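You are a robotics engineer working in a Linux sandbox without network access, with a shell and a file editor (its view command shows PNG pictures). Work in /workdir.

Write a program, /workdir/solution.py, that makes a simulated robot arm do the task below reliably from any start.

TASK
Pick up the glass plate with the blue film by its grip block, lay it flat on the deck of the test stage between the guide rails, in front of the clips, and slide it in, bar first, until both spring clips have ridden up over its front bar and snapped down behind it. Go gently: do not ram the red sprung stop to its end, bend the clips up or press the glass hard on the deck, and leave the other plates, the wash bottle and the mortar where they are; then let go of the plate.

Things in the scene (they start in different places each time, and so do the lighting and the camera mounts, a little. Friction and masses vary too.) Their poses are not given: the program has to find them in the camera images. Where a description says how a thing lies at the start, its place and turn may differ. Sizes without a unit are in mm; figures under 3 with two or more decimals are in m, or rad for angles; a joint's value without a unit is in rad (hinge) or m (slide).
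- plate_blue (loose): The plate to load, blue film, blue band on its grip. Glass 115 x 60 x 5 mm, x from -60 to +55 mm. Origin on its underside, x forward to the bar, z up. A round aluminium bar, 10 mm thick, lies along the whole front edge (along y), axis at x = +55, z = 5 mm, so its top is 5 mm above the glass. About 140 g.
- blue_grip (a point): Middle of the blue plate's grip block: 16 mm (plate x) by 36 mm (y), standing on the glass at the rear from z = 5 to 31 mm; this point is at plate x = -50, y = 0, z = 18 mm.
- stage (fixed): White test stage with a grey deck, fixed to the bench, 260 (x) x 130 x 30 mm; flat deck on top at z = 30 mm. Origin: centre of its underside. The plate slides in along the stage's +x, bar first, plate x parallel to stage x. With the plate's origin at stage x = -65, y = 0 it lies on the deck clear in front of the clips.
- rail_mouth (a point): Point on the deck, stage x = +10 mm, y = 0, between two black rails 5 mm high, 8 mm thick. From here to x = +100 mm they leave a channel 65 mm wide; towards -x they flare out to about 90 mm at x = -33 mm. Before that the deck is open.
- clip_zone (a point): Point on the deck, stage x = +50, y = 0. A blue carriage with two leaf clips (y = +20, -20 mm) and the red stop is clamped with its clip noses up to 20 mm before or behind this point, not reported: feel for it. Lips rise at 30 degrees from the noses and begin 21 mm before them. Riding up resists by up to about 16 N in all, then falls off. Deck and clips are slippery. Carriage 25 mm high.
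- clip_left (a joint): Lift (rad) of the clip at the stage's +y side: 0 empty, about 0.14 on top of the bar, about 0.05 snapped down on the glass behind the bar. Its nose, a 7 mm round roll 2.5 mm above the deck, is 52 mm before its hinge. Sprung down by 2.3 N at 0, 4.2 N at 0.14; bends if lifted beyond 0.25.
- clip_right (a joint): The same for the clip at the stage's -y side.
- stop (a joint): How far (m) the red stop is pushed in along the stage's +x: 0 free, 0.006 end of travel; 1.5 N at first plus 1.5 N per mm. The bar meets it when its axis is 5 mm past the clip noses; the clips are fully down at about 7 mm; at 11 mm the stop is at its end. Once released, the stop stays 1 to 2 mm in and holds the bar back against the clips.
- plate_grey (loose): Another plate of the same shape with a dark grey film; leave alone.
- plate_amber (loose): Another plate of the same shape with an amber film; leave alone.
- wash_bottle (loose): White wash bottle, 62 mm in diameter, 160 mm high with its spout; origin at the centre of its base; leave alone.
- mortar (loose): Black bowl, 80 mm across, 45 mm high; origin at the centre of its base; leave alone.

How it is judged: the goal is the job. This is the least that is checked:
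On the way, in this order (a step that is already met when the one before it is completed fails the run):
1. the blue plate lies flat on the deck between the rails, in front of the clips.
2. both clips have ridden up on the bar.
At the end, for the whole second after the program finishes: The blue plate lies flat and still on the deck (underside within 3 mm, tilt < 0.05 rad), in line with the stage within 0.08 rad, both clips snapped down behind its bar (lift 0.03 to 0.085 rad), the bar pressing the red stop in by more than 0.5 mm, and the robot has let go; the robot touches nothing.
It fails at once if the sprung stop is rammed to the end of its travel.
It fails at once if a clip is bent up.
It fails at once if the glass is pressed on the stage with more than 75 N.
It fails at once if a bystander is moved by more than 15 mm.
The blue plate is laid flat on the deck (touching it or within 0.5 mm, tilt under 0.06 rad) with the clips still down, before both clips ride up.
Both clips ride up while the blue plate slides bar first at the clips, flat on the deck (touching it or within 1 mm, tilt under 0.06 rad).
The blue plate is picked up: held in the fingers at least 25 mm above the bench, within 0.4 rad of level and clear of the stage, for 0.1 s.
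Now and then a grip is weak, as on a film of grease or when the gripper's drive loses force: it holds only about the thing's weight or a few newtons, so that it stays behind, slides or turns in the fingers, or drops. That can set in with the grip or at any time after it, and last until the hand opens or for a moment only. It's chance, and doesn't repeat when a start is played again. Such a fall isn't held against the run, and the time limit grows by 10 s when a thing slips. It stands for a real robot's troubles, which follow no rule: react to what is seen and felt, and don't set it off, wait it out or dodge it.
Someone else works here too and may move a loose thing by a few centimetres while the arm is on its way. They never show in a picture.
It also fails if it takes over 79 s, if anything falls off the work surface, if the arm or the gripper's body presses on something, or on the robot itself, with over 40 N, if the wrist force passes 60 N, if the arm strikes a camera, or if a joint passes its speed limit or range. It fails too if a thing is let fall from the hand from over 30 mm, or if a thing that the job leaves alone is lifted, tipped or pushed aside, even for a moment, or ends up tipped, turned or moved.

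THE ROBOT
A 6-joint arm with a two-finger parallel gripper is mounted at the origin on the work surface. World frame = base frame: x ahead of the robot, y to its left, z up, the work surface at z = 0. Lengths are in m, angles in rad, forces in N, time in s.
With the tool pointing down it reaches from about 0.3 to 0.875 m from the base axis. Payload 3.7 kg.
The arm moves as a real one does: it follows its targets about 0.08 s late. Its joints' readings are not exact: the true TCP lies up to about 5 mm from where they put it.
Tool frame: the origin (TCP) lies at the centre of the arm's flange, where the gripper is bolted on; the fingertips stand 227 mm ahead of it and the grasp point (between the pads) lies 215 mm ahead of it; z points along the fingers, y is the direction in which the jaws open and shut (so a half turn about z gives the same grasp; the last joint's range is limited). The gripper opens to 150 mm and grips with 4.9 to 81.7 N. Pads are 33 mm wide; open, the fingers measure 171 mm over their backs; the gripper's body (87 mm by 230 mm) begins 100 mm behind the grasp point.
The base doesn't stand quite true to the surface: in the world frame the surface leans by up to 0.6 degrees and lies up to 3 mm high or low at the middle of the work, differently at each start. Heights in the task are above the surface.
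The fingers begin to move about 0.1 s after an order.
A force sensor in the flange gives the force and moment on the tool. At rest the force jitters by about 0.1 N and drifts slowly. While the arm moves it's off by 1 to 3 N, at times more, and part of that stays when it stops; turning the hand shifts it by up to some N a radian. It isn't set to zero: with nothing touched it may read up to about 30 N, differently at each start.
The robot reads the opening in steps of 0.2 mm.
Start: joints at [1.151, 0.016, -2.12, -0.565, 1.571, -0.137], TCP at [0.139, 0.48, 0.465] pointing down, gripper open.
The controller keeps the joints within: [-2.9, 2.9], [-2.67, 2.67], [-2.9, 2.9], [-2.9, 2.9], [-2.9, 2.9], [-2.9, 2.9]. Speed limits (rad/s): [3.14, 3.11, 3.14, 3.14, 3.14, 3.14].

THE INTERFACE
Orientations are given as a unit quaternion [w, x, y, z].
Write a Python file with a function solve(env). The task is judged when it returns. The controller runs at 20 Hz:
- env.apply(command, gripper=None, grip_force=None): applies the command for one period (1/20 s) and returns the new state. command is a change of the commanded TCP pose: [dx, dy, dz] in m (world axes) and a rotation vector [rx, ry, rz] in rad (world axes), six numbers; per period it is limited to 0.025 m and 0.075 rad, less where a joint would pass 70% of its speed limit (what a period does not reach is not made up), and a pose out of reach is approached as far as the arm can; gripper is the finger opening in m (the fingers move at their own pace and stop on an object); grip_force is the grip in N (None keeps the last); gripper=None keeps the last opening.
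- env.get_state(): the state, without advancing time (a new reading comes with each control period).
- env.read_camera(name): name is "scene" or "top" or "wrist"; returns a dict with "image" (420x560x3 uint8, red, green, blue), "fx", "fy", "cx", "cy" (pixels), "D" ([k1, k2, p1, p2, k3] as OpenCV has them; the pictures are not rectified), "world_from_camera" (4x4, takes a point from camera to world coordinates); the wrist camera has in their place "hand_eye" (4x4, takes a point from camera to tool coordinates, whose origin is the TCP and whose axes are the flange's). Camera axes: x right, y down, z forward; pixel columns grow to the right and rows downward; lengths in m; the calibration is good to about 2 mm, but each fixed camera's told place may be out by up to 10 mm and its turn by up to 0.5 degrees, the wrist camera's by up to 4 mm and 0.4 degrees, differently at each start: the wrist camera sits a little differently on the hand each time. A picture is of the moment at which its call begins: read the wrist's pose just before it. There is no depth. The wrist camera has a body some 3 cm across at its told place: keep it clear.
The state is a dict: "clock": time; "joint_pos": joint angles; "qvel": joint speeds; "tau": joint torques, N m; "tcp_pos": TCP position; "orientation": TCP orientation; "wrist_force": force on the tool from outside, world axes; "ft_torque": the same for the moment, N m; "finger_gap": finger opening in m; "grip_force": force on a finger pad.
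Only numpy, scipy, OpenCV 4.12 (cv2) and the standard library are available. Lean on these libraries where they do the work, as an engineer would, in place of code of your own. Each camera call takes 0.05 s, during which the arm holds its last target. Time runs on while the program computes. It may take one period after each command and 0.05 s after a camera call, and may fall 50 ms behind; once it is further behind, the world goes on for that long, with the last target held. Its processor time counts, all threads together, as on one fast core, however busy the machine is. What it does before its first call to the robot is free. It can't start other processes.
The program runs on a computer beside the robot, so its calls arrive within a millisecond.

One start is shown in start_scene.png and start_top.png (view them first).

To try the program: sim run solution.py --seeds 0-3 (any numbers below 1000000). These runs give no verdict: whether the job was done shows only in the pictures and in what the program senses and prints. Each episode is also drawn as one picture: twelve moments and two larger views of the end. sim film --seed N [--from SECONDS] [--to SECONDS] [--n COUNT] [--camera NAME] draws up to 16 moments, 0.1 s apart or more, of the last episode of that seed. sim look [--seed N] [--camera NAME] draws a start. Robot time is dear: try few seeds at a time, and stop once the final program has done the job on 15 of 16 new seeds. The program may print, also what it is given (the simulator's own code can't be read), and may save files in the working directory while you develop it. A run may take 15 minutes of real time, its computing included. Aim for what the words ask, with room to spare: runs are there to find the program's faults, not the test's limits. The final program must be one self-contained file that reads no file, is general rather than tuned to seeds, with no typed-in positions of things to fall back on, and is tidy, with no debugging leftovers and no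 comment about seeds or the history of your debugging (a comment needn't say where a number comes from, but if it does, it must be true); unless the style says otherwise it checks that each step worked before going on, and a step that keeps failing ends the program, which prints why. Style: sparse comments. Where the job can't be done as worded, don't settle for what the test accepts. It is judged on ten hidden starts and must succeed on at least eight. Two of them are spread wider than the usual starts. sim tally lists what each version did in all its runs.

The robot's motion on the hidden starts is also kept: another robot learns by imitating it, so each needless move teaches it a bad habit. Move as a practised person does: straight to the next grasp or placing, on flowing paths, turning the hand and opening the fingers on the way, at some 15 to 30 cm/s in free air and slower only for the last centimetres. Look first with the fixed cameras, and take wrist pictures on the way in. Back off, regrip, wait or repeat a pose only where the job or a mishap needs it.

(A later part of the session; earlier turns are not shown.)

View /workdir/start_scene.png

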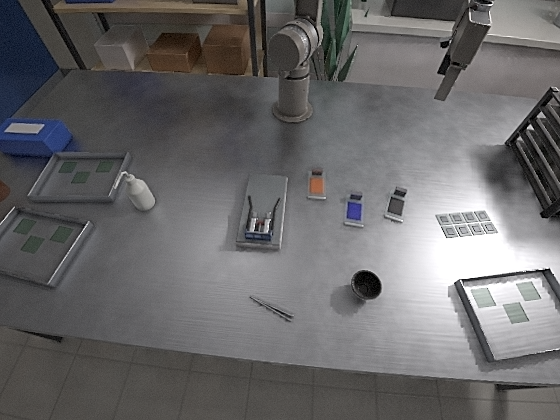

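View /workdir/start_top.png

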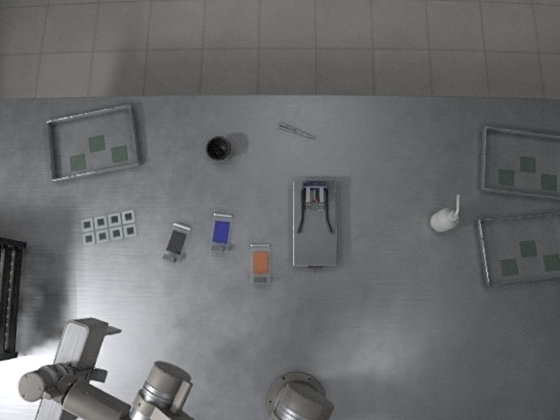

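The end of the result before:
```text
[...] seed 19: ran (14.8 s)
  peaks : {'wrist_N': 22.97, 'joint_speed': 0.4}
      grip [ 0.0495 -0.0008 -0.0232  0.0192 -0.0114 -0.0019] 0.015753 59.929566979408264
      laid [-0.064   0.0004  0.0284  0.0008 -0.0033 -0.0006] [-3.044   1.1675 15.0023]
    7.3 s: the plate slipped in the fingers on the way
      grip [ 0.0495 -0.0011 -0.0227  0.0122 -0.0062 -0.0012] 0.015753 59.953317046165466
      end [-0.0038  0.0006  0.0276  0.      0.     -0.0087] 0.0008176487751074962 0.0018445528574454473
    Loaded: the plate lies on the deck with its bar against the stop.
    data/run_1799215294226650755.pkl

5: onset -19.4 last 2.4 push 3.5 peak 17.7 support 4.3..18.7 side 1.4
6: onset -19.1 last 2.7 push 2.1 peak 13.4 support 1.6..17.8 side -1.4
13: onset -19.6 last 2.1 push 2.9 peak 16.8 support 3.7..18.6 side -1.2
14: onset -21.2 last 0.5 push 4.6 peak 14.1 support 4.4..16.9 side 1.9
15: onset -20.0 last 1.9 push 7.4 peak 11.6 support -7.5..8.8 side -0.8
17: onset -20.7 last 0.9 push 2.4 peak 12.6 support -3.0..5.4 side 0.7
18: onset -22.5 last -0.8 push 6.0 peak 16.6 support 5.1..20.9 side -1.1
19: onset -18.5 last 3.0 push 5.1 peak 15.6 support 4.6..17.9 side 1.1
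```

```bash
cd /workdir; awk '/^seed 19:/,/data/' o.txt | grep -E 'hand|stage'| cut -c1-110; for s in 15 17 18; do awk "/^seed $s:/,/data/" o.txt | grep ' z ' | awk '{printf "%s|%s|%s|%s  ", $1,$2,$4,$6}'; echo; done; python3 - <<'E'
import pickle,glob,numpy as np
np.set_printoptions(precision=4,suppress=True,linewidth=200)
for f,a,b in(('data/run_1799215282683570258.pkl',6.0,7.6),('data/run_1799215287643877070.pkl',5.8,7.2)):
 log,shots=pickle.load(open(f,'rb')); print()
 for c,g,s in log:
    if a<s['clock']<b: print(round(s['clock'],2),(c[:3]*1e3).round(1),((s['tcp_pos']-[0,0,.215])*1e3).round(1),s['wrist_force'].round(1),s['ft_torque'].round(2))
log,shots=pickle.load(open('data/run_1799215294226650755.pkl','rb'))
print([(round(s['clock'],2),round(s['finger_gap']*1e3,1),round(s['grip_force'])) for c,g,s in log if 3.5<s['clock']<7.5])
E
```

```text
      hand 3.5 [  0.1  -0.2  -0.3  23.7 -11.2   1.1]
      hand 3.7 [  0.1  -0.2  -0.1  28.3 -12.    2.3]
      hand 3.9 [ 0.1 -0.3 -0.4 26.9 -7.1  0.9]
      hand 4.1 [ 0.1 -0.3 -0.6 25.3 -7.6  0.5]
      hand 4.3 [ 0.2 -0.4 -0.7 25.2 -8.9  0.4]
      hand 4.5 [ 0.2 -0.4 -0.6 30.3 -6.7  1.1]
      hand 4.7 [ 0.2 -0.4 -0.7 22.7 -6.5  1.8]
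      hand 4.9 [ 0.1 -0.3 -0.6 16.4 -4.4  2.3]
      hand 5.05 [ 0.1 -0.2 -0.5  9.6  1.1  0.4]
      hand 5.2 [ 0.2 -0.3 -0.6  4.3 -6.3  3.1]
      hand 5.35 [ 0.1 -0.2 -0.5  4.3 -7.   0.5]
      stage 5.35 (array([ 0.5783, -0.1898, -0.0026,  0.    ,  0.    , -0.2665]), np.float64(0.0540960382297955
      hand 5.5 [  0.2  -0.3  -0.9   0.2 -16.    2. ]
      stage 5.5 (array([ 0.5782, -0.1884, -0.0026,  0.    ,  0.    , -0.2598]), np.float64(0.05433297581488423
      hand 5.65 [  0.1  -0.3  -0.7   1.9 -12.2   1.1]
      stage 5.65 (array([ 0.5775, -0.1884, -0.0026,  0.    ,  0.    , -0.2599]), np.float64(0.0544140622023456
      hand 5.8 [  0.1  -0.2  -0.7   2.7 -14.3   0.9]
      stage 5.8 (array([ 0.5784, -0.188 , -0.0026,  0.    ,  0.    , -0.2592]), np.float64(0.05434132799282376
      hand 7.3 [-0.1  0.1  5.1 11.4  0.9 -0.7]
      stage 13.45 (array([ 0.5792, -0.188 , -0.0026,  0.    ,  0.    , -0.2618]), np.float64(0.055421017285297
-71.7|-0.0|4.2|47.2  -71.8|-0.4|3.6|47.2  -71.6|1.2|4.3|47.1  -70.5|1.1|2.9|47.1  -68.1|1.1|1.8|47.1  -64.5|0.2|0.3|47.0  -60.1|0.5|0.5|46.8  -55.5|0.3|0.2|46.7  -51.3|0.2|-0.0|46.5  -47.2|1.2|4.1|46.4  -43.0|-0.6|4.8|46.4  -39.1|0.6|4.3|46.4  -35.1|1.0|3.5|46.3  -31.3|1.1|3.6|46.3  -28.0|0.8|3.6|46.2  -25.5|0.3|4.2|46.2  -24.1|0.6|4.5|46.2  -23.3|0.6|4.6|46.2  -22.6|0.9|4.4|46.1  -21.7|1.1|4.3|46.1  -20.7|2.0|4.4|46.1  -20.0|5.6|4.2|46.1  -19.6|6.3|4.0|46.1  -18.8|6.5|4.2|46.0  -17.9|7.0|4.3|46.0  -16.9|7.9|4.0|46.0  -15.9|8.6|4.1|46.0  -15.0|9.5|3.7|45.9  -14.2|9.9|3.8|45.9  -13.3|10.1|4.2|45.9  -12.4|11.5|4.0|45.8  -11.4|11.6|5.0|45.8  -10.2|10.5|3.9|45.8  -9.0|7.0|1.8|45.8  -7.5|5.0|-0.0|45.7  -6.1|2.7|-1.7|45.5  -4.6|0.2|-4.3|45.3  -3.0|-2.0|-6.1|45.1  -1.7|-3.5|-7.2|44.9  -0.6|-5.2|-7.1|44.7  0.3|-4.1|-7.5|44.5  0.9|-3.7|-6.7|44.3  1.4|-3.3|-5.7|44.1  1.7|-0.9|-4.4|43.9  1.9|7.4|8.8|43.7  
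-57.1|0.6|4.4|53.0  -57.2|-1.0|4.1|53.0  -57.0|1.5|4.0|53.0  -56.0|0.9|-0.1|52.9  -53.6|1.4|-0.5|52.8  -49.9|0.7|-0.6|52.6  -45.5|-0.4|-1.0|52.4  -41.0|-0.9|-1.5|52.3  -36.8|0.2|-0.6|52.1  -32.5|0.1|2.1|51.9  -28.7|1.0|4.3|51.8  -25.8|1.1|4.5|51.8  -24.1|1.4|4.2|51.8  -23.3|1.3|4.5|51.8  -22.7|1.2|4.1|51.7  -21.9|1.2|4.3|51.7  -21.0|4.1|4.8|51.7  -20.7|6.4|4.3|51.7  -20.1|6.6|4.3|51.7  -19.3|7.5|4.4|51.6  -18.3|7.9|4.6|51.6  -17.3|8.5|5.1|51.6  -16.4|9.5|4.6|51.6  -15.5|10.4|5.4|51.6  -14.6|11.3|4.9|51.6  -13.8|11.8|4.4|51.6  -12.9|12.6|5.0|51.6  -11.9|11.4|4.5|51.6  -10.8|10.5|3.5|51.6  -9.4|6.9|2.0|51.5  -7.9|4.6|0.3|51.4  -6.4|2.4|-0.6|51.3  -4.8|0.5|-2.5|51.1  -2.9|-1.9|-3.0|50.9  -1.1|-4.7|-2.7|50.7  -0.0|-2.9|-2.6|50.5  0.6|-2.4|0.5|50.3  0.9|2.4|4.6|50.2  
-45.3|-1.0|4.1|52.5  -45.9|-0.3|2.2|52.5  -45.8|1.9|4.5|52.4  -44.4|1.8|4.7|52.4  -41.8|1.9|4.3|52.4  -38.1|1.2|1.9|52.4  -33.8|-0.3|0.6|52.3  -73.6|-0.3|-0.2|52.2  -67.1|-0.5|0.4|52.0  -65.1|0.6|-0.5|51.9  -61.5|0.5|0.2|51.7  -57.0|-0.1|0.7|51.6  -52.5|0.2|0.1|51.4  -48.4|-0.7|1.1|51.3  -44.2|0.8|3.8|51.2  -40.2|1.5|7.9|51.1  -36.0|1.9|8.7|51.2  -32.1|1.7|6.8|51.3  -28.6|0.8|3.9|51.4  -26.0|0.5|4.6|51.3  -24.3|1.7|7.1|51.3  -23.3|2.7|10.0|51.3  -22.5|10.9|20.6|51.3  -21.8|11.2|20.9|51.5  -21.1|11.5|20.8|51.7  -20.2|11.7|20.2|51.9  -19.3|11.9|19.7|52.1  -18.4|12.3|18.9|52.3  -17.6|12.7|18.4|52.3  -16.7|13.2|16.9|52.3  -15.9|14.4|17.7|52.3  -14.9|16.6|19.2|52.3  -13.9|15.8|18.6|52.3  -12.8|14.1|17.2|52.3  -11.5|10.2|12.2|52.3  -10.2|7.0|8.8|52.3  -8.8|5.0|6.6|52.1  -7.3|3.4|5.7|51.9  -5.8|1.1|5.1|51.7  -4.2|-0.2|5.3|51.4  -2.5|-1.2|6.6|51.3  -1.4|-0.9|9.6|51.3  -0.8|6.0|17.6|51.3  

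6.1 [-0.   0.3 -6. ] [ 421.2 -132.1   75.7] [-2.1 -0.5 -0.5] [0.2  0.19 0.04]
6.15 [-0.1  0.2 -5.7] [ 421.1 -132.    72.1] [-1.  -0.3  1.8] [0.14 0.07 0.04]
6.25 [-0.1  0.1 -4.7] [ 421.  -132.    63.3] [-0.7 -0.5  0.1] [0.15 0.12 0.02]
6.3 [ 0.  -0.  -1.7] [ 421.  -131.9   60.4] [-1.1 -1.   1.6] [0.13 0.05 0.04]
6.35 [ 0.1 -0.1 -0.8] [ 421.  -131.9   57.9] [-0.6 -1.1  0.4] [0.11 0.05 0.02]
6.4 [ 0.1 -0.1 -0.6] [ 421.  -132.    56.1] [-0.6 -0.9 -0.2] [0.12 0.07 0.02]
6.45 [ 0.  -0.  -0.5] [ 421.2 -132.    55.4] [-1.  -0.5  0.4] [0.12 0.05 0.04]
6.5 [ 0.  -0.  -0.6] [ 421.3 -132.1   55.4] [-1.  -0.3  0.5] [0.1  0.05 0.03]
6.55 [ 0.   0.  -0.5] [ 421.5 -132.2   55.5] [-0.7 -1.   0.7] [0.09 0.02 0.04]
6.6 [ 0.   0.  -0.5] [ 421.5 -132.2   55.3] [-0.7 -0.8  0.9] [0.1  0.04 0.01]
6.65 [ 0.   0.  -0.5] [ 421.5 -132.2   54.9] [-1.3 -0.7  0.9] [0.1  0.04 0.04]
6.7 [ 0.   0.  -0.5] [ 421.5 -132.2   54.3] [-0.8 -0.8  1.1] [0.11 0.04 0.02]
6.75 [ 0.   0.  -0.5] [ 421.5 -132.2   53.6] [-0.8 -0.5  1.1] [0.12 0.05 0.02]
6.8 [ 0.   0.  -0.5] [ 421.4 -132.1   53. ] [-1.  -0.4  0.6] [0.11 0.07 0.  ]
6.85 [ 0.   0.  -0.5] [ 421.4 -132.1   52.3] [-1.1 -0.1  0.9] [0.1  0.04 0.03]
6.9 [ 0.   0.  -0.6] [ 421.4 -132.1   51.7] [-1.  -0.7  1.6] [0.13 0.05 0.04]
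6.95 [ 0.   0.  -0.5] [ 421.4 -132.1   51.1] [-0.9 -0.5  1.2] [0.13 0.06 0.04]
7.0 [ 0.   0.  -0.5] [ 421.4 -132.2   50.5] [-0.9 -0.8  1.5] [0.14 0.07 0.02]
7.05 [ 0.   0.  -0.5] [ 421.4 -132.2   49.9] [-0.7 -0.9  1.3] [0.13 0.06 0.02]
7.1 [ 0.   0.  -0.5] [ 421.4 -132.3   49.4] [-0.4 -0.8  1.1] [0.11 0.06 0.01]
7.15 [ 0.   0.  -0.5] [ 421.4 -132.3   48.8] [-0.6 -1.1  1. ] [0.14 0.06 0.05]
7.2 [ 0.   0.  -0.5] [ 421.4 -132.3   48.2] [-0.7 -1.8  2. ] [0.09 0.09 0.03]
7.25 [ 0.   0.  -0.6] [ 421.4 -132.3   47.9] [-1.2 -1.2  5.2] [0.2  0.26 0.05]
7.3 [0.  0.  0.5] [ 421.5 -132.4   47.5] [-1.3 -1.3  4.7] [0.14 0.14 0.04]
7.4 [ 1.4 -0.4 -0. ] [ 421.5 -132.4   47.3] [-0.9 -1.2  4.2] [ 0.1  -0.    0.03]
7.45 [ 1.9 -0.6 -0. ] [ 421.8 -132.5   47.2] [-2.3 -0.5  4.8] [0.22 0.32 0.05]
7.5 [ 2.9 -0.8 -0. ] [ 423.  -133.1   47.1] [-2.3 -0.5  3.4] [0.18 0.25 0.04]
7.55 [ 3.8 -1.1 -0.1] [ 425.4 -134.    47.1] [-2.2 -0.3  2.4] [0.13 0.15 0.04]

5.85 [ 0.1  0.2 -6. ] [383.2 -24.2  81. ] [-4.  -3.9 -1.7] [0.01 0.27 0.09]
5.9 [-0.   0.1 -5.7] [383.1 -24.2  77.5] [-3.4 -3.9 -0.6] [0.   0.15 0.09]
6.0 [-0.   0.  -4.7] [383.4 -24.3  68.6] [-3.2 -3.9 -1.9] [0.03 0.19 0.12]
6.05 [ 0.1  0.  -1.7] [383.4 -24.3  65.7] [-2.1 -3.8 -1.2] [0.01 0.05 0.11]
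6.1 [ 0.1  0.  -0.8] [383.5 -24.3  63.1] [-2.9 -3.7 -1.2] [-0.01  0.04  0.07]
6.15 [ 0.1  0.  -0.6] [383.5 -24.3  61.1] [-2.6 -4.6 -1.2] [0.   0.11 0.11]
6.2 [ 0.   0.  -0.5] [383.6 -24.3  60.3] [-2.3 -4.1 -1.8] [0.01 0.06 0.1 ]
6.25 [ 0.   0.  -0.5] [383.8 -24.4  60.3] [-2.5 -3.9 -1.7] [0.   0.04 0.08]
6.3 [ 0.   0.  -0.5] [383.9 -24.4  60.4] [-2.  -4.1 -1. ] [0.02 0.05 0.11]
6.35 [ 0.   0.  -0.5] [384.  -24.4  60.2] [-2.4 -4.  -0.7] [-0.    0.06  0.11]
6.4 [ 0.   0.  -0.5] [384.  -24.4  59.8] [-2.2 -4.3 -0.7] [0.01 0.07 0.11]
6.45 [ 0.   0.  -0.6] [384.  -24.4  59.1] [-2.2 -4.  -0.4] [0.   0.08 0.11]
6.5 [ 0.   0.  -0.5] [384.  -24.4  58.4] [-2.  -4.4 -0.9] [0.01 0.08 0.1 ]
6.55 [ 0.   0.  -0.5] [383.9 -24.4  57.7] [-2.2 -4.2 -0.6] [0.   0.08 0.09]
6.6 [ 0.   0.  -0.5] [383.9 -24.4  57.1] [-2.2 -4.1 -0.8] [0.   0.09 0.07]
6.65 [ 0.   0.  -0.5] [383.9 -24.4  56.4] [-2.2 -4.4 -0.5] [-0.01  0.07  0.09]
6.7 [ 0.   0.  -0.5] [383.9 -24.4  55.8] [-2.1 -4.  -0.1] [-0.01  0.12  0.1 ]
6.75 [ 0.   0.  -0.5] [383.9 -24.4  55.2] [-2.1 -4.1 -0.4] [-0.    0.1   0.11]
6.8 [ 0.   0.  -0.5] [383.9 -24.4  54.6] [-2.6 -3.8 -0.3] [0.   0.06 0.09]
6.85 [ 0.   0.  -0.5] [384.  -24.4  54.2] [-3.3 -3.7  2.8] [0.05 0.21 0.07]
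6.9 [ 0.   0.  -0.6] [384.  -24.4  53.8] [-3.3 -3.7  2.8] [0.04 0.23 0.1 ]
6.95 [ 0.   0.  -0.5] [384.  -24.4  53.2] [-3.2 -3.9  2.9] [0.01 0.15 0.08]
7.0 [0.  0.  1.2] [384.1 -24.4  52.7] [-1.6 -4.1  3. ] [-0.07 -0.19  0.09]
7.1 [ 1.5 -0.4 -0. ] [383.9 -24.4  52.6] [-2.3 -3.9  1. ] [-0.04 -0.07  0.08]
7.15 [ 1.9 -0.5 -0.1] [384.3 -24.5  52.6] [-4.4 -3.1  3.4] [0.02 0.16 0.08]
[(3.6, 15.8, 60), (3.65, 15.8, 60), (3.7, 15.8, 60), (3.8, 15.8, 60), (3.85, 15.8, 60), (3.9, 15.8, 60), (4.0, 15.8, 60), (4.05, 15.8, 60), (4.1, 15.8, 60), (4.2, 15.8, 60), (4.25, 15.8, 60), (4.3, 15.8, 60), (4.4, 15.8, 60), (4.45, 15.8, 60), (4.5, 15.8, 60), (4.6, 15.8, 60), (4.65, 15.8, 60), (4.7, 15.8, 60), (4.8, 15.8, 60), (4.85, 15.8, 60), (4.9, 15.8, 60), (5.0, 15.8, 60), (5.05, 15.8, 60), (5.15, 15.8, 60), (5.2, 15.8, 60), (5.3, 15.8, 60), (5.35, 15.9, 24), (5.45, 15.9, 20), (5.5, 15.9, 20), (5.6, 15.9, 20), (5.65, 15.9, 20), (5.75, 15.9, 20), (5.8, 15.9, 20), (5.9, 15.9, 20), (5.95, 15.9, 20), (6.0, 15.9, 20), (6.05, 15.9, 20), (6.1, 15.9, 20), (6.15, 15.9, 20), (6.2, 15.9, 20), (6.25, 15.9, 20), (6.3, 15.9, 20), (6.35, 15.9, 20), (6.4, 15.9, 20), (6.45, 15.9, 20), (6.5, 15.9, 20), (6.55, 15.9, 20), (6.6, 15.9, 20), (6.65, 15.9, 20), (6.7, 15.9, 20), (6.75, 15.9, 20), (6.8, 15.9, 20), (6.85, 15.9, 20), (6.9, 15.9, 20), (6.95, 15.9, 20), (7.0, 15.9, 20), (7.05, 15.9, 20), (7.1, 15.9, 20), (7.15, 15.9, 20), (7.2, 15.9, 20), (7.25, 15.9, 22), (7.3, 15.9, 21), (7.4, 15.9, 20), (7.45, 15.9, 19)]
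```

```bash
cd /workdir; for s in 15 17 18; do awk "/^seed $s:/,/data/" o.txt | grep hand | tail -4; echo; done; python3 - <<'E'
import pickle,glob,numpy as np
from scipy.spatial.transform import Rotation as R
np.set_printoptions(precision=4,suppress=True,linewidth=200)
for f,a,b in(('data/run_1799215282683570258.pkl',7.1,10.3),):
 log,shots=pickle.load(open(f,'rb')); print()
 for c,g,s in log:
    if a<s['clock']<b: print(round(s['clock'],2),((s['tcp_pos']-[0,0,.215])*1e3).round(1),(R.from_quat(s['orientation'],scalar_first=True).as_matrix()[:2,2]*1e3).round(1),s['wrist_force'].round(1),s['ft_torque'].round(2),round(s['finger_gap']*1e3,1),round(s['grip_force'],1),s['tau'].round(1))
for f in sorted(glob.glob('data/run_*')):
 log,shots=pickle.load(open(f,'rb')); g=[s['grip_force'] for c,g,s in log if g==0 and s['finger_gap']<.0165]; print(f[-8:-4],sum(np.array(g[1:])<50),round(min(g[1:])),end='; ')
E
```

```text
      hand 5.85 [ 0.1 -0.   0.3 14.4 -5.3 -1.1]
      hand 6.0 [ 0.1  0.   0.4 15.4 -2.3 -1.8]
      hand 6.15 [ 0.   0.1  0.5 17.  -3.9 -0.7]
      hand 7.3 [-0.   0.3  1.  19.5 -5.3 -0.8]

      hand 5.25 [  0.2  -0.3  -0.8  -3.1 -10.3   0.5]
      hand 5.4 [  0.2  -0.3  -0.7  -4.2 -13.9   0.8]
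      hand 5.55 [  0.2  -0.3  -0.6  -1.6 -12.7   0.7]
      hand 6.55 [ 0.2 -0.2 -0.2 -0.6 -5.4 -1.4]

      hand 5.6 [  0.   -0.   -0.3 -10.    2.2  -0.7]
      hand 5.75 [  0.   -0.   -0.3 -11.7   0.8  -0.4]
      hand 5.9 [ -0.    0.1  -0.1 -11.5   1.6   1.6]
      hand 7.0 [-0.  -0.1  1.6 16.5 -6.3  1.3]


7.15 [ 421.4 -132.3   48.8] [0.3 0.6] [-0.6 -1.1  1. ] [0.14 0.06 0.05] 15.9 26.7 [ -2.3 -17.7   4.9  -6.1   0.1  -0.2]
7.2 [ 421.4 -132.3   48.2] [0.3 0.5] [-0.7 -1.8  2. ] [0.09 0.09 0.03] 15.9 26.7 [ -2.4 -17.7   4.8  -6.    0.1  -0.2]
7.25 [ 421.4 -132.3   47.9] [1.  0.2] [-1.2 -1.2  5.2] [0.2  0.26 0.05] 15.9 26.7 [ -2.3 -16.3   4.4  -5.4   0.2  -0.1]
7.3 [ 421.5 -132.4   47.5] [1.3 0.1] [-1.3 -1.3  4.7] [0.14 0.14 0.04] 15.9 26.7 [ -2.3 -21.8   4.4  -5.    0.2  -0.2]
7.4 [ 421.5 -132.4   47.3] [1.  0.2] [-0.9 -1.2  4.2] [ 0.1  -0.    0.03] 15.9 26.7 [ -1.3 -21.    7.8  -3.1   0.2  -0.2]
7.45 [ 421.8 -132.5   47.2] [0.3 0.6] [-2.3 -0.5  4.8] [0.22 0.32 0.05] 15.9 26.7 [  1.  -18.5  10.9  -3.1   0.2   0.2]
7.5 [ 423.  -133.1   47.1] [-0.5  1. ] [-2.3 -0.5  3.4] [0.18 0.25 0.04] 15.9 26.7 [  3.1 -15.4  11.5  -3.4   0.2   0.3]
7.55 [ 425.4 -134.    47.1] [-0.8  1.1] [-2.2 -0.3  2.4] [0.13 0.15 0.04] 15.9 26.7 [  3.2 -15.2  11.7  -3.7   0.2   0.2]
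7.6 [ 428.8 -135.1   47.1] [-0.7  1.1] [-1.4 -0.7  0.9] [0.13 0.07 0.05] 15.9 26.7 [  2.8 -16.2  10.4  -4.    0.2   0.2]
7.65 [ 432.9 -136.2   47.2] [0.  0.7] [-1.8 -1.   1. ] [0.11 0.04 0.05] 15.9 26.7 [  2.4 -17.1   8.7  -4.    0.1   0.2]
7.7 [ 437.  -137.4   47.3] [0.8 0.3] [-1.5 -0.7  0.7] [0.11 0.03 0.07] 15.9 26.7 [  2.2 -17.8   7.9  -3.9   0.1   0.2]
7.75 [ 441.1 -138.4   47.2] [1.1 0.2] [-1.4 -0.6  0.5] [0.08 0.01 0.06] 15.9 26.7 [  2.  -18.3   8.1  -3.9   0.1   0.2]
7.8 [ 445.  -139.4   47. ] [1.1 0.2] [-2.4 -0.5  4.6] [0.17 0.27 0.05] 15.9 26.7 [  2.  -18.3   8.4  -3.7   0.1   0.1]
7.85 [ 448.9 -140.4   47. ] [ 1.6 -0. ] [-0.9 -2.   5.3] [0.19 0.27 0.02] 15.9 26.7 [  2.  -17.9   8.3  -3.3   0.1   0.2]
7.9 [ 452.8 -141.4   46.9] [ 1.6 -0. ] [-1.8 -0.9  4.8] [0.16 0.27 0.05] 15.9 26.7 [  2.  -18.    8.4  -3.3   0.2   0.2]
7.95 [ 456.6 -142.4   46.8] [1.3 0.1] [-2.3 -1.2  4. ] [0.17 0.24 0.06] 15.9 26.7 [  1.9 -18.    8.3  -3.4   0.2   0.2]
8.0 [ 460.3 -143.4   46.8] [1.3 0.1] [-2.2 -0.1  4.1] [0.14 0.19 0.06] 15.9 26.7 [  1.7 -18.8   6.9  -3.7   0.1   0.2]
8.05 [ 463.5 -144.3   46.8] [1.5 0. ] [-1.9 -0.5  4.1] [0.13 0.16 0.05] 15.9 26.7 [  1.5 -20.    5.6  -3.7   0.2   0.2]
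8.1 [ 465.9 -144.9   46.8] [ 1.7 -0.1] [-1.5 -0.6  4.7] [0.13 0.2  0.03] 15.9 26.7 [  1.6 -20.4   5.4  -3.6   0.2   0.2]
8.15 [ 467.3 -145.3   46.7] [1.5 0. ] [-1.8 -0.7  5. ] [0.15 0.22 0.03] 15.9 26.7 [  1.8 -19.7   6.8  -3.4   0.2   0.2]
8.2 [ 468.2 -145.5   46.5] [0.8 0.3] [-1.7 -0.6  5.1] [0.15 0.25 0.02] 15.9 26.7 [  2.  -19.2   8.4  -3.5   0.1   0.2]
8.25 [ 469.1 -145.7   46.3] [0.1 0.7] [-2.1 -0.7  4.9] [0.18 0.29 0.04] 15.9 26.7 [  2.  -18.9   9.2  -3.5   0.1   0.2]
8.3 [ 470.  -146.    46.2] [-0.2  0.8] [-2.2 -0.4  4.8] [0.17 0.27 0.05] 15.9 26.7 [  2.1 -18.8   9.2  -3.5   0.1   0.2]
8.35 [ 471.  -146.3   46.2] [-0.4  0.9] [-3.  -0.1  4.9] [0.25 0.6  0.05] 15.9 26.7 [  2.1 -18.9   9.4  -3.7   0.1   0.2]
8.4 [ 471.9 -146.5   45.9] [-1.4  1.3] [-6.7  0.3  4.7] [0.51 1.5  0.04] 15.9 26.7 [  2.1 -19.5  10.9  -4.7   0.2   0.2]
8.45 [ 472.7 -146.7   45.4] [-2.9  2. ] [-7.4  0.3  4.5] [0.51 1.58 0.03] 15.9 26.7 [  2.2 -20.4  12.7  -5.1   0.1   0.2]
8.5 [ 473.6 -146.9   45.2] [-3.5  2.2] [-7.5  0.9  4.7] [0.53 1.62 0.02] 15.9 26.7 [  2.2 -20.6  12.7  -5.    0.1   0.2]
8.55 [ 474.6 -147.2   45.1] [-3.7  2.4] [-8.1  0.7  4.8] [0.59 1.72 0.05] 15.9 26.7 [  2.1 -20.6  12.8  -5.1   0.2   0.2]
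8.6 [ 475.6 -147.4   44.9] [-4.   2.5] [-8.7  1.7  4.6] [0.6  1.83 0.03] 15.9 26.7 [  2.1 -20.7  13.   -5.2   0.2   0.2]
8.65 [ 476.6 -147.7   44.8] [-4.4  2.6] [-9.5  1.6  4.6] [0.64 1.96 0.03] 15.9 26.7 [  2.2 -20.9  13.3  -5.4   0.1   0.2]
8.7 [ 477.6 -148.    44.7] [-4.8  2.8] [-10.4   1.7   4.2] [0.66 2.05 0.04] 15.9 26.7 [  2.2 -21.   13.7  -5.6   0.2   0.2]
8.75 [ 478.6 -148.2   44.5] [-5.3  2.9] [-10.7   1.8   4.3] [0.69 2.22 0.03] 15.9 26.7 [  2.2 -21.2  14.2  -5.7   0.3   0.2]
8.8 [ 479.5 -148.5   44.3] [-5.8  3. ] [-11.    1.8   4.7] [0.77 2.4  0.04] 15.9 26.7 [  2.2 -21.4  14.7  -5.9   0.2   0.2]
8.85 [ 480.5 -148.7   44.1] [-6.3  3.2] [-12.2   2.4   4.5] [0.8  2.55 0.03] 15.9 26.7 [  2.2 -21.7  15.2  -6.1   0.3   0.2]
8.9 [ 481.5 -149.    44.1] [-6.3  3.1] [-12.3   2.6   5.5] [0.79 2.5  0.03] 15.8 60.0 [  2.2 -21.   15.1  -5.8   0.3   0.2]
8.95 [ 482.6 -149.3   44.1] [-6.2  3.1] [-11.2   2.1   4.4] [0.74 2.29 0.01] 15.8 60.0 [  2.2 -21.3  14.8  -5.8   0.3   0.2]
9.0 [ 483.7 -149.6   44.2] [-5.9  3. ] [-8.   1.1  2.4] [0.6  1.7  0.02] 15.8 60.0 [  2.2 -21.9  13.9  -5.7   0.3   0.2]
9.05 [ 485.  -150.    44.3] [-5.4  2.8] [-6.   0.6  0.5] [0.48 1.28 0.06] 15.8 60.0 [  2.  -22.5  13.   -5.6   0.3   0.2]
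9.1 [ 486.2 -150.4   44.3] [-4.9  2.6] [-3.7  0.2 -1.2] [0.38 0.91 0.05] 15.8 60.0 [  2.1 -22.9  12.5  -5.6   0.3   0.2]
9.15 [ 487.5 -150.7   44.4] [-4.1  2.4] [-1.4 -0.6 -3.7] [0.3  0.61 0.04] 15.8 60.1 [  2.  -23.6  12.1  -5.6   0.2   0.2]
9.2 [ 488.8 -151.1   44.4] [-3.1  2.2] [ 0.7 -1.4 -5.6] [0.23 0.27 0.05] 15.8 60.1 [  1.8 -25.3  10.7  -5.7   0.2   0.2]
9.25 [ 489.8 -151.4   44.5] [-2.1  1.9] [ 2.2 -1.6 -6.7] [ 0.1  -0.07  0.05] 15.8 60.2 [  1.8 -26.4   9.9  -5.6   0.1   0.2]
9.3 [ 490.6 -151.7   44.6] [-1.   1.5] [ 3.7 -2.5 -6.6] [ 0.02 -0.44  0.05] 15.8 60.1 [  1.8 -25.9   9.6  -5.3   0.    0.2]
9.35 [ 491.2 -151.9   44.7] [-0.1  1.2] [ 2.8 -1.7 -7. ] [ 0.07 -0.27  0.07] 15.8 60.1 [  1.9 -25.    9.6  -5.    0.    0.2]
9.4 [ 491.7 -152.    44.6] [0.3 1. ] [ 2.4 -1.8 -6.2] [ 0.07 -0.33  0.1 ] 15.8 60.1 [  1.8 -24.8  10.2  -5.   -0.    0.2]
9.45 [ 492.1 -152.1   44.5] [0.5 0.9] [ 2.  -1.7 -5.2] [ 0.09 -0.31  0.1 ] 15.8 60.1 [  1.8 -24.4  10.2  -4.8  -0.1   0.3]
9.5 [ 492.5 -152.2   44.3] [0.1 1. ] [-0.3 -0.9 -3.8] [0.16 0.24 0.07] 15.8 60.1 [  2.  -24.1  11.1  -5.2  -0.1   0.2]
9.55 [ 492.8 -152.3   44.1] [-0.2  1. ] [-8.2  1.7  9.4] [0.94 2.27 0.09] 15.8 60.1 [  1.9 -22.4  12.1  -5.   -0.    0.3]
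9.6 [ 493.  -152.3   44.1] [-0.1  0.7] [-9.9  2.2 10. ] [1.08 2.68 0.12] 15.8 60.1 [  1.6 -20.6  12.7  -5.1   0.1   0.2]
9.65 [ 493.2 -152.3   44.1] [-0.1  0.5] [-8.6  1.8  8.3] [0.94 2.39 0.1 ] 15.8 60.1 [  1.8 -20.6  12.6  -5.1   0.    0.2]
9.7 [ 493.5 -152.4   44.3] [0.7 0.3] [-1.  -0.7  1.6] [ 0.08 -0.08  0.06] 19.6 0.0 [  1.9 -21.6  10.3  -5.    0.1   0.2]
9.75 [ 493.8 -152.6   44.5] [ 1.5 -0.1] [-1.6 -1.2  2.2] [ 0.07 -0.07  0.07] 26.7 0.0 [  1.8 -21.    8.8  -5.    0.    0.1]
9.8 [ 494.  -152.7   44.6] [ 1.9 -0.3] [-1.4 -0.9  1.8] [ 0.07 -0.05  0.05] 35.0 0.0 [  1.8 -21.    8.9  -4.9   0.1   0.2]
9.85 [ 494.  -152.7   44.6] [ 1.9 -0.3] [-1.7 -0.7  2. ] [ 0.09 -0.04  0.06] 41.9 0.0 [  1.7 -21.9   9.4  -4.8   0.1   0.2]
9.9 [ 494.  -152.7   44.6] [ 1.9 -0.3] [-1.6 -0.7  2. ] [ 0.1  -0.02  0.05] 44.6 0.0 [  1.8 -30.7   9.5  -3.4   0.1   0.1]
9.95 [ 493.9 -152.7   44.6] [0.5 0.4] [-1.4 -0.8  1.7] [ 0.1  -0.04  0.05] 45.5 0.0 [  1.8 -42.2  10.2  -3.    0.1   0.1]
10.0 [ 493.7 -152.6   45.4] [-2.3  1.7] [-0.9 -0.4  1.2] [0.11 0.   0.02] 45.8 0.0 [  1.7 -49.2  11.1  -3.2   0.1   0.1]
10.05 [ 493.6 -152.5   48.4] [-4.3  2.6] [-0.9 -0.5  1.3] [ 0.1  -0.    0.05] 46.0 0.0 [  1.7 -50.   11.8  -3.2   0.1   0.1]
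10.1 [ 493.5 -152.5   53.6] [-4.7  2.8] [-1.3 -1.   1.9] [ 0.09 -0.    0.04] 46.0 0.0 [  1.7 -45.3  12.   -3.1   0.1   0.1]
10.15 [ 493.6 -152.5   60.5] [-3.9  2.4] [-1.8 -1.4  1.6] [ 0.09 -0.02  0.06] 46.0 0.0 [  1.7 -38.   11.7  -3.2   0.1   0.1]
10.2 [ 493.7 -152.6   68.4] [-2.4  1.7] [-0.6 -0.2  1.6] [ 0.07  0.01 -0.01] 46.0 0.0 [  1.7 -30.6  11.6  -3.4   0.1   0.1]
10.25 [ 493.8 -152.6   76.5] [-0.5  0.9] [-1.2 -1.   3.3] [0.09 0.   0.02] 46.0 0.0 [  1.7 -22.9  11.1  -3.6   0.1   0.1]
0966 0 60; 4153 0 60; 3407 0 60; 6716 0 60; 4246 0 60; 2129 0 60; 0974 0 60; 9709 0 60; 0084 2 13; 8753 0 60; 6802 0 60; 6975 0 60; 3518 0 60; 7770 0 60; 6166 0 52; 1795 0 60; 3725 2 14; 6798 0 60; 4554 0 60; 8082 0 60; 0515 0 60; 2929 0 60; 9362 0 60; 3550 0 60; 4527 0 60; 5112 80 41; 0258 96 27; 7070 40 23; 0755 36 20;
```

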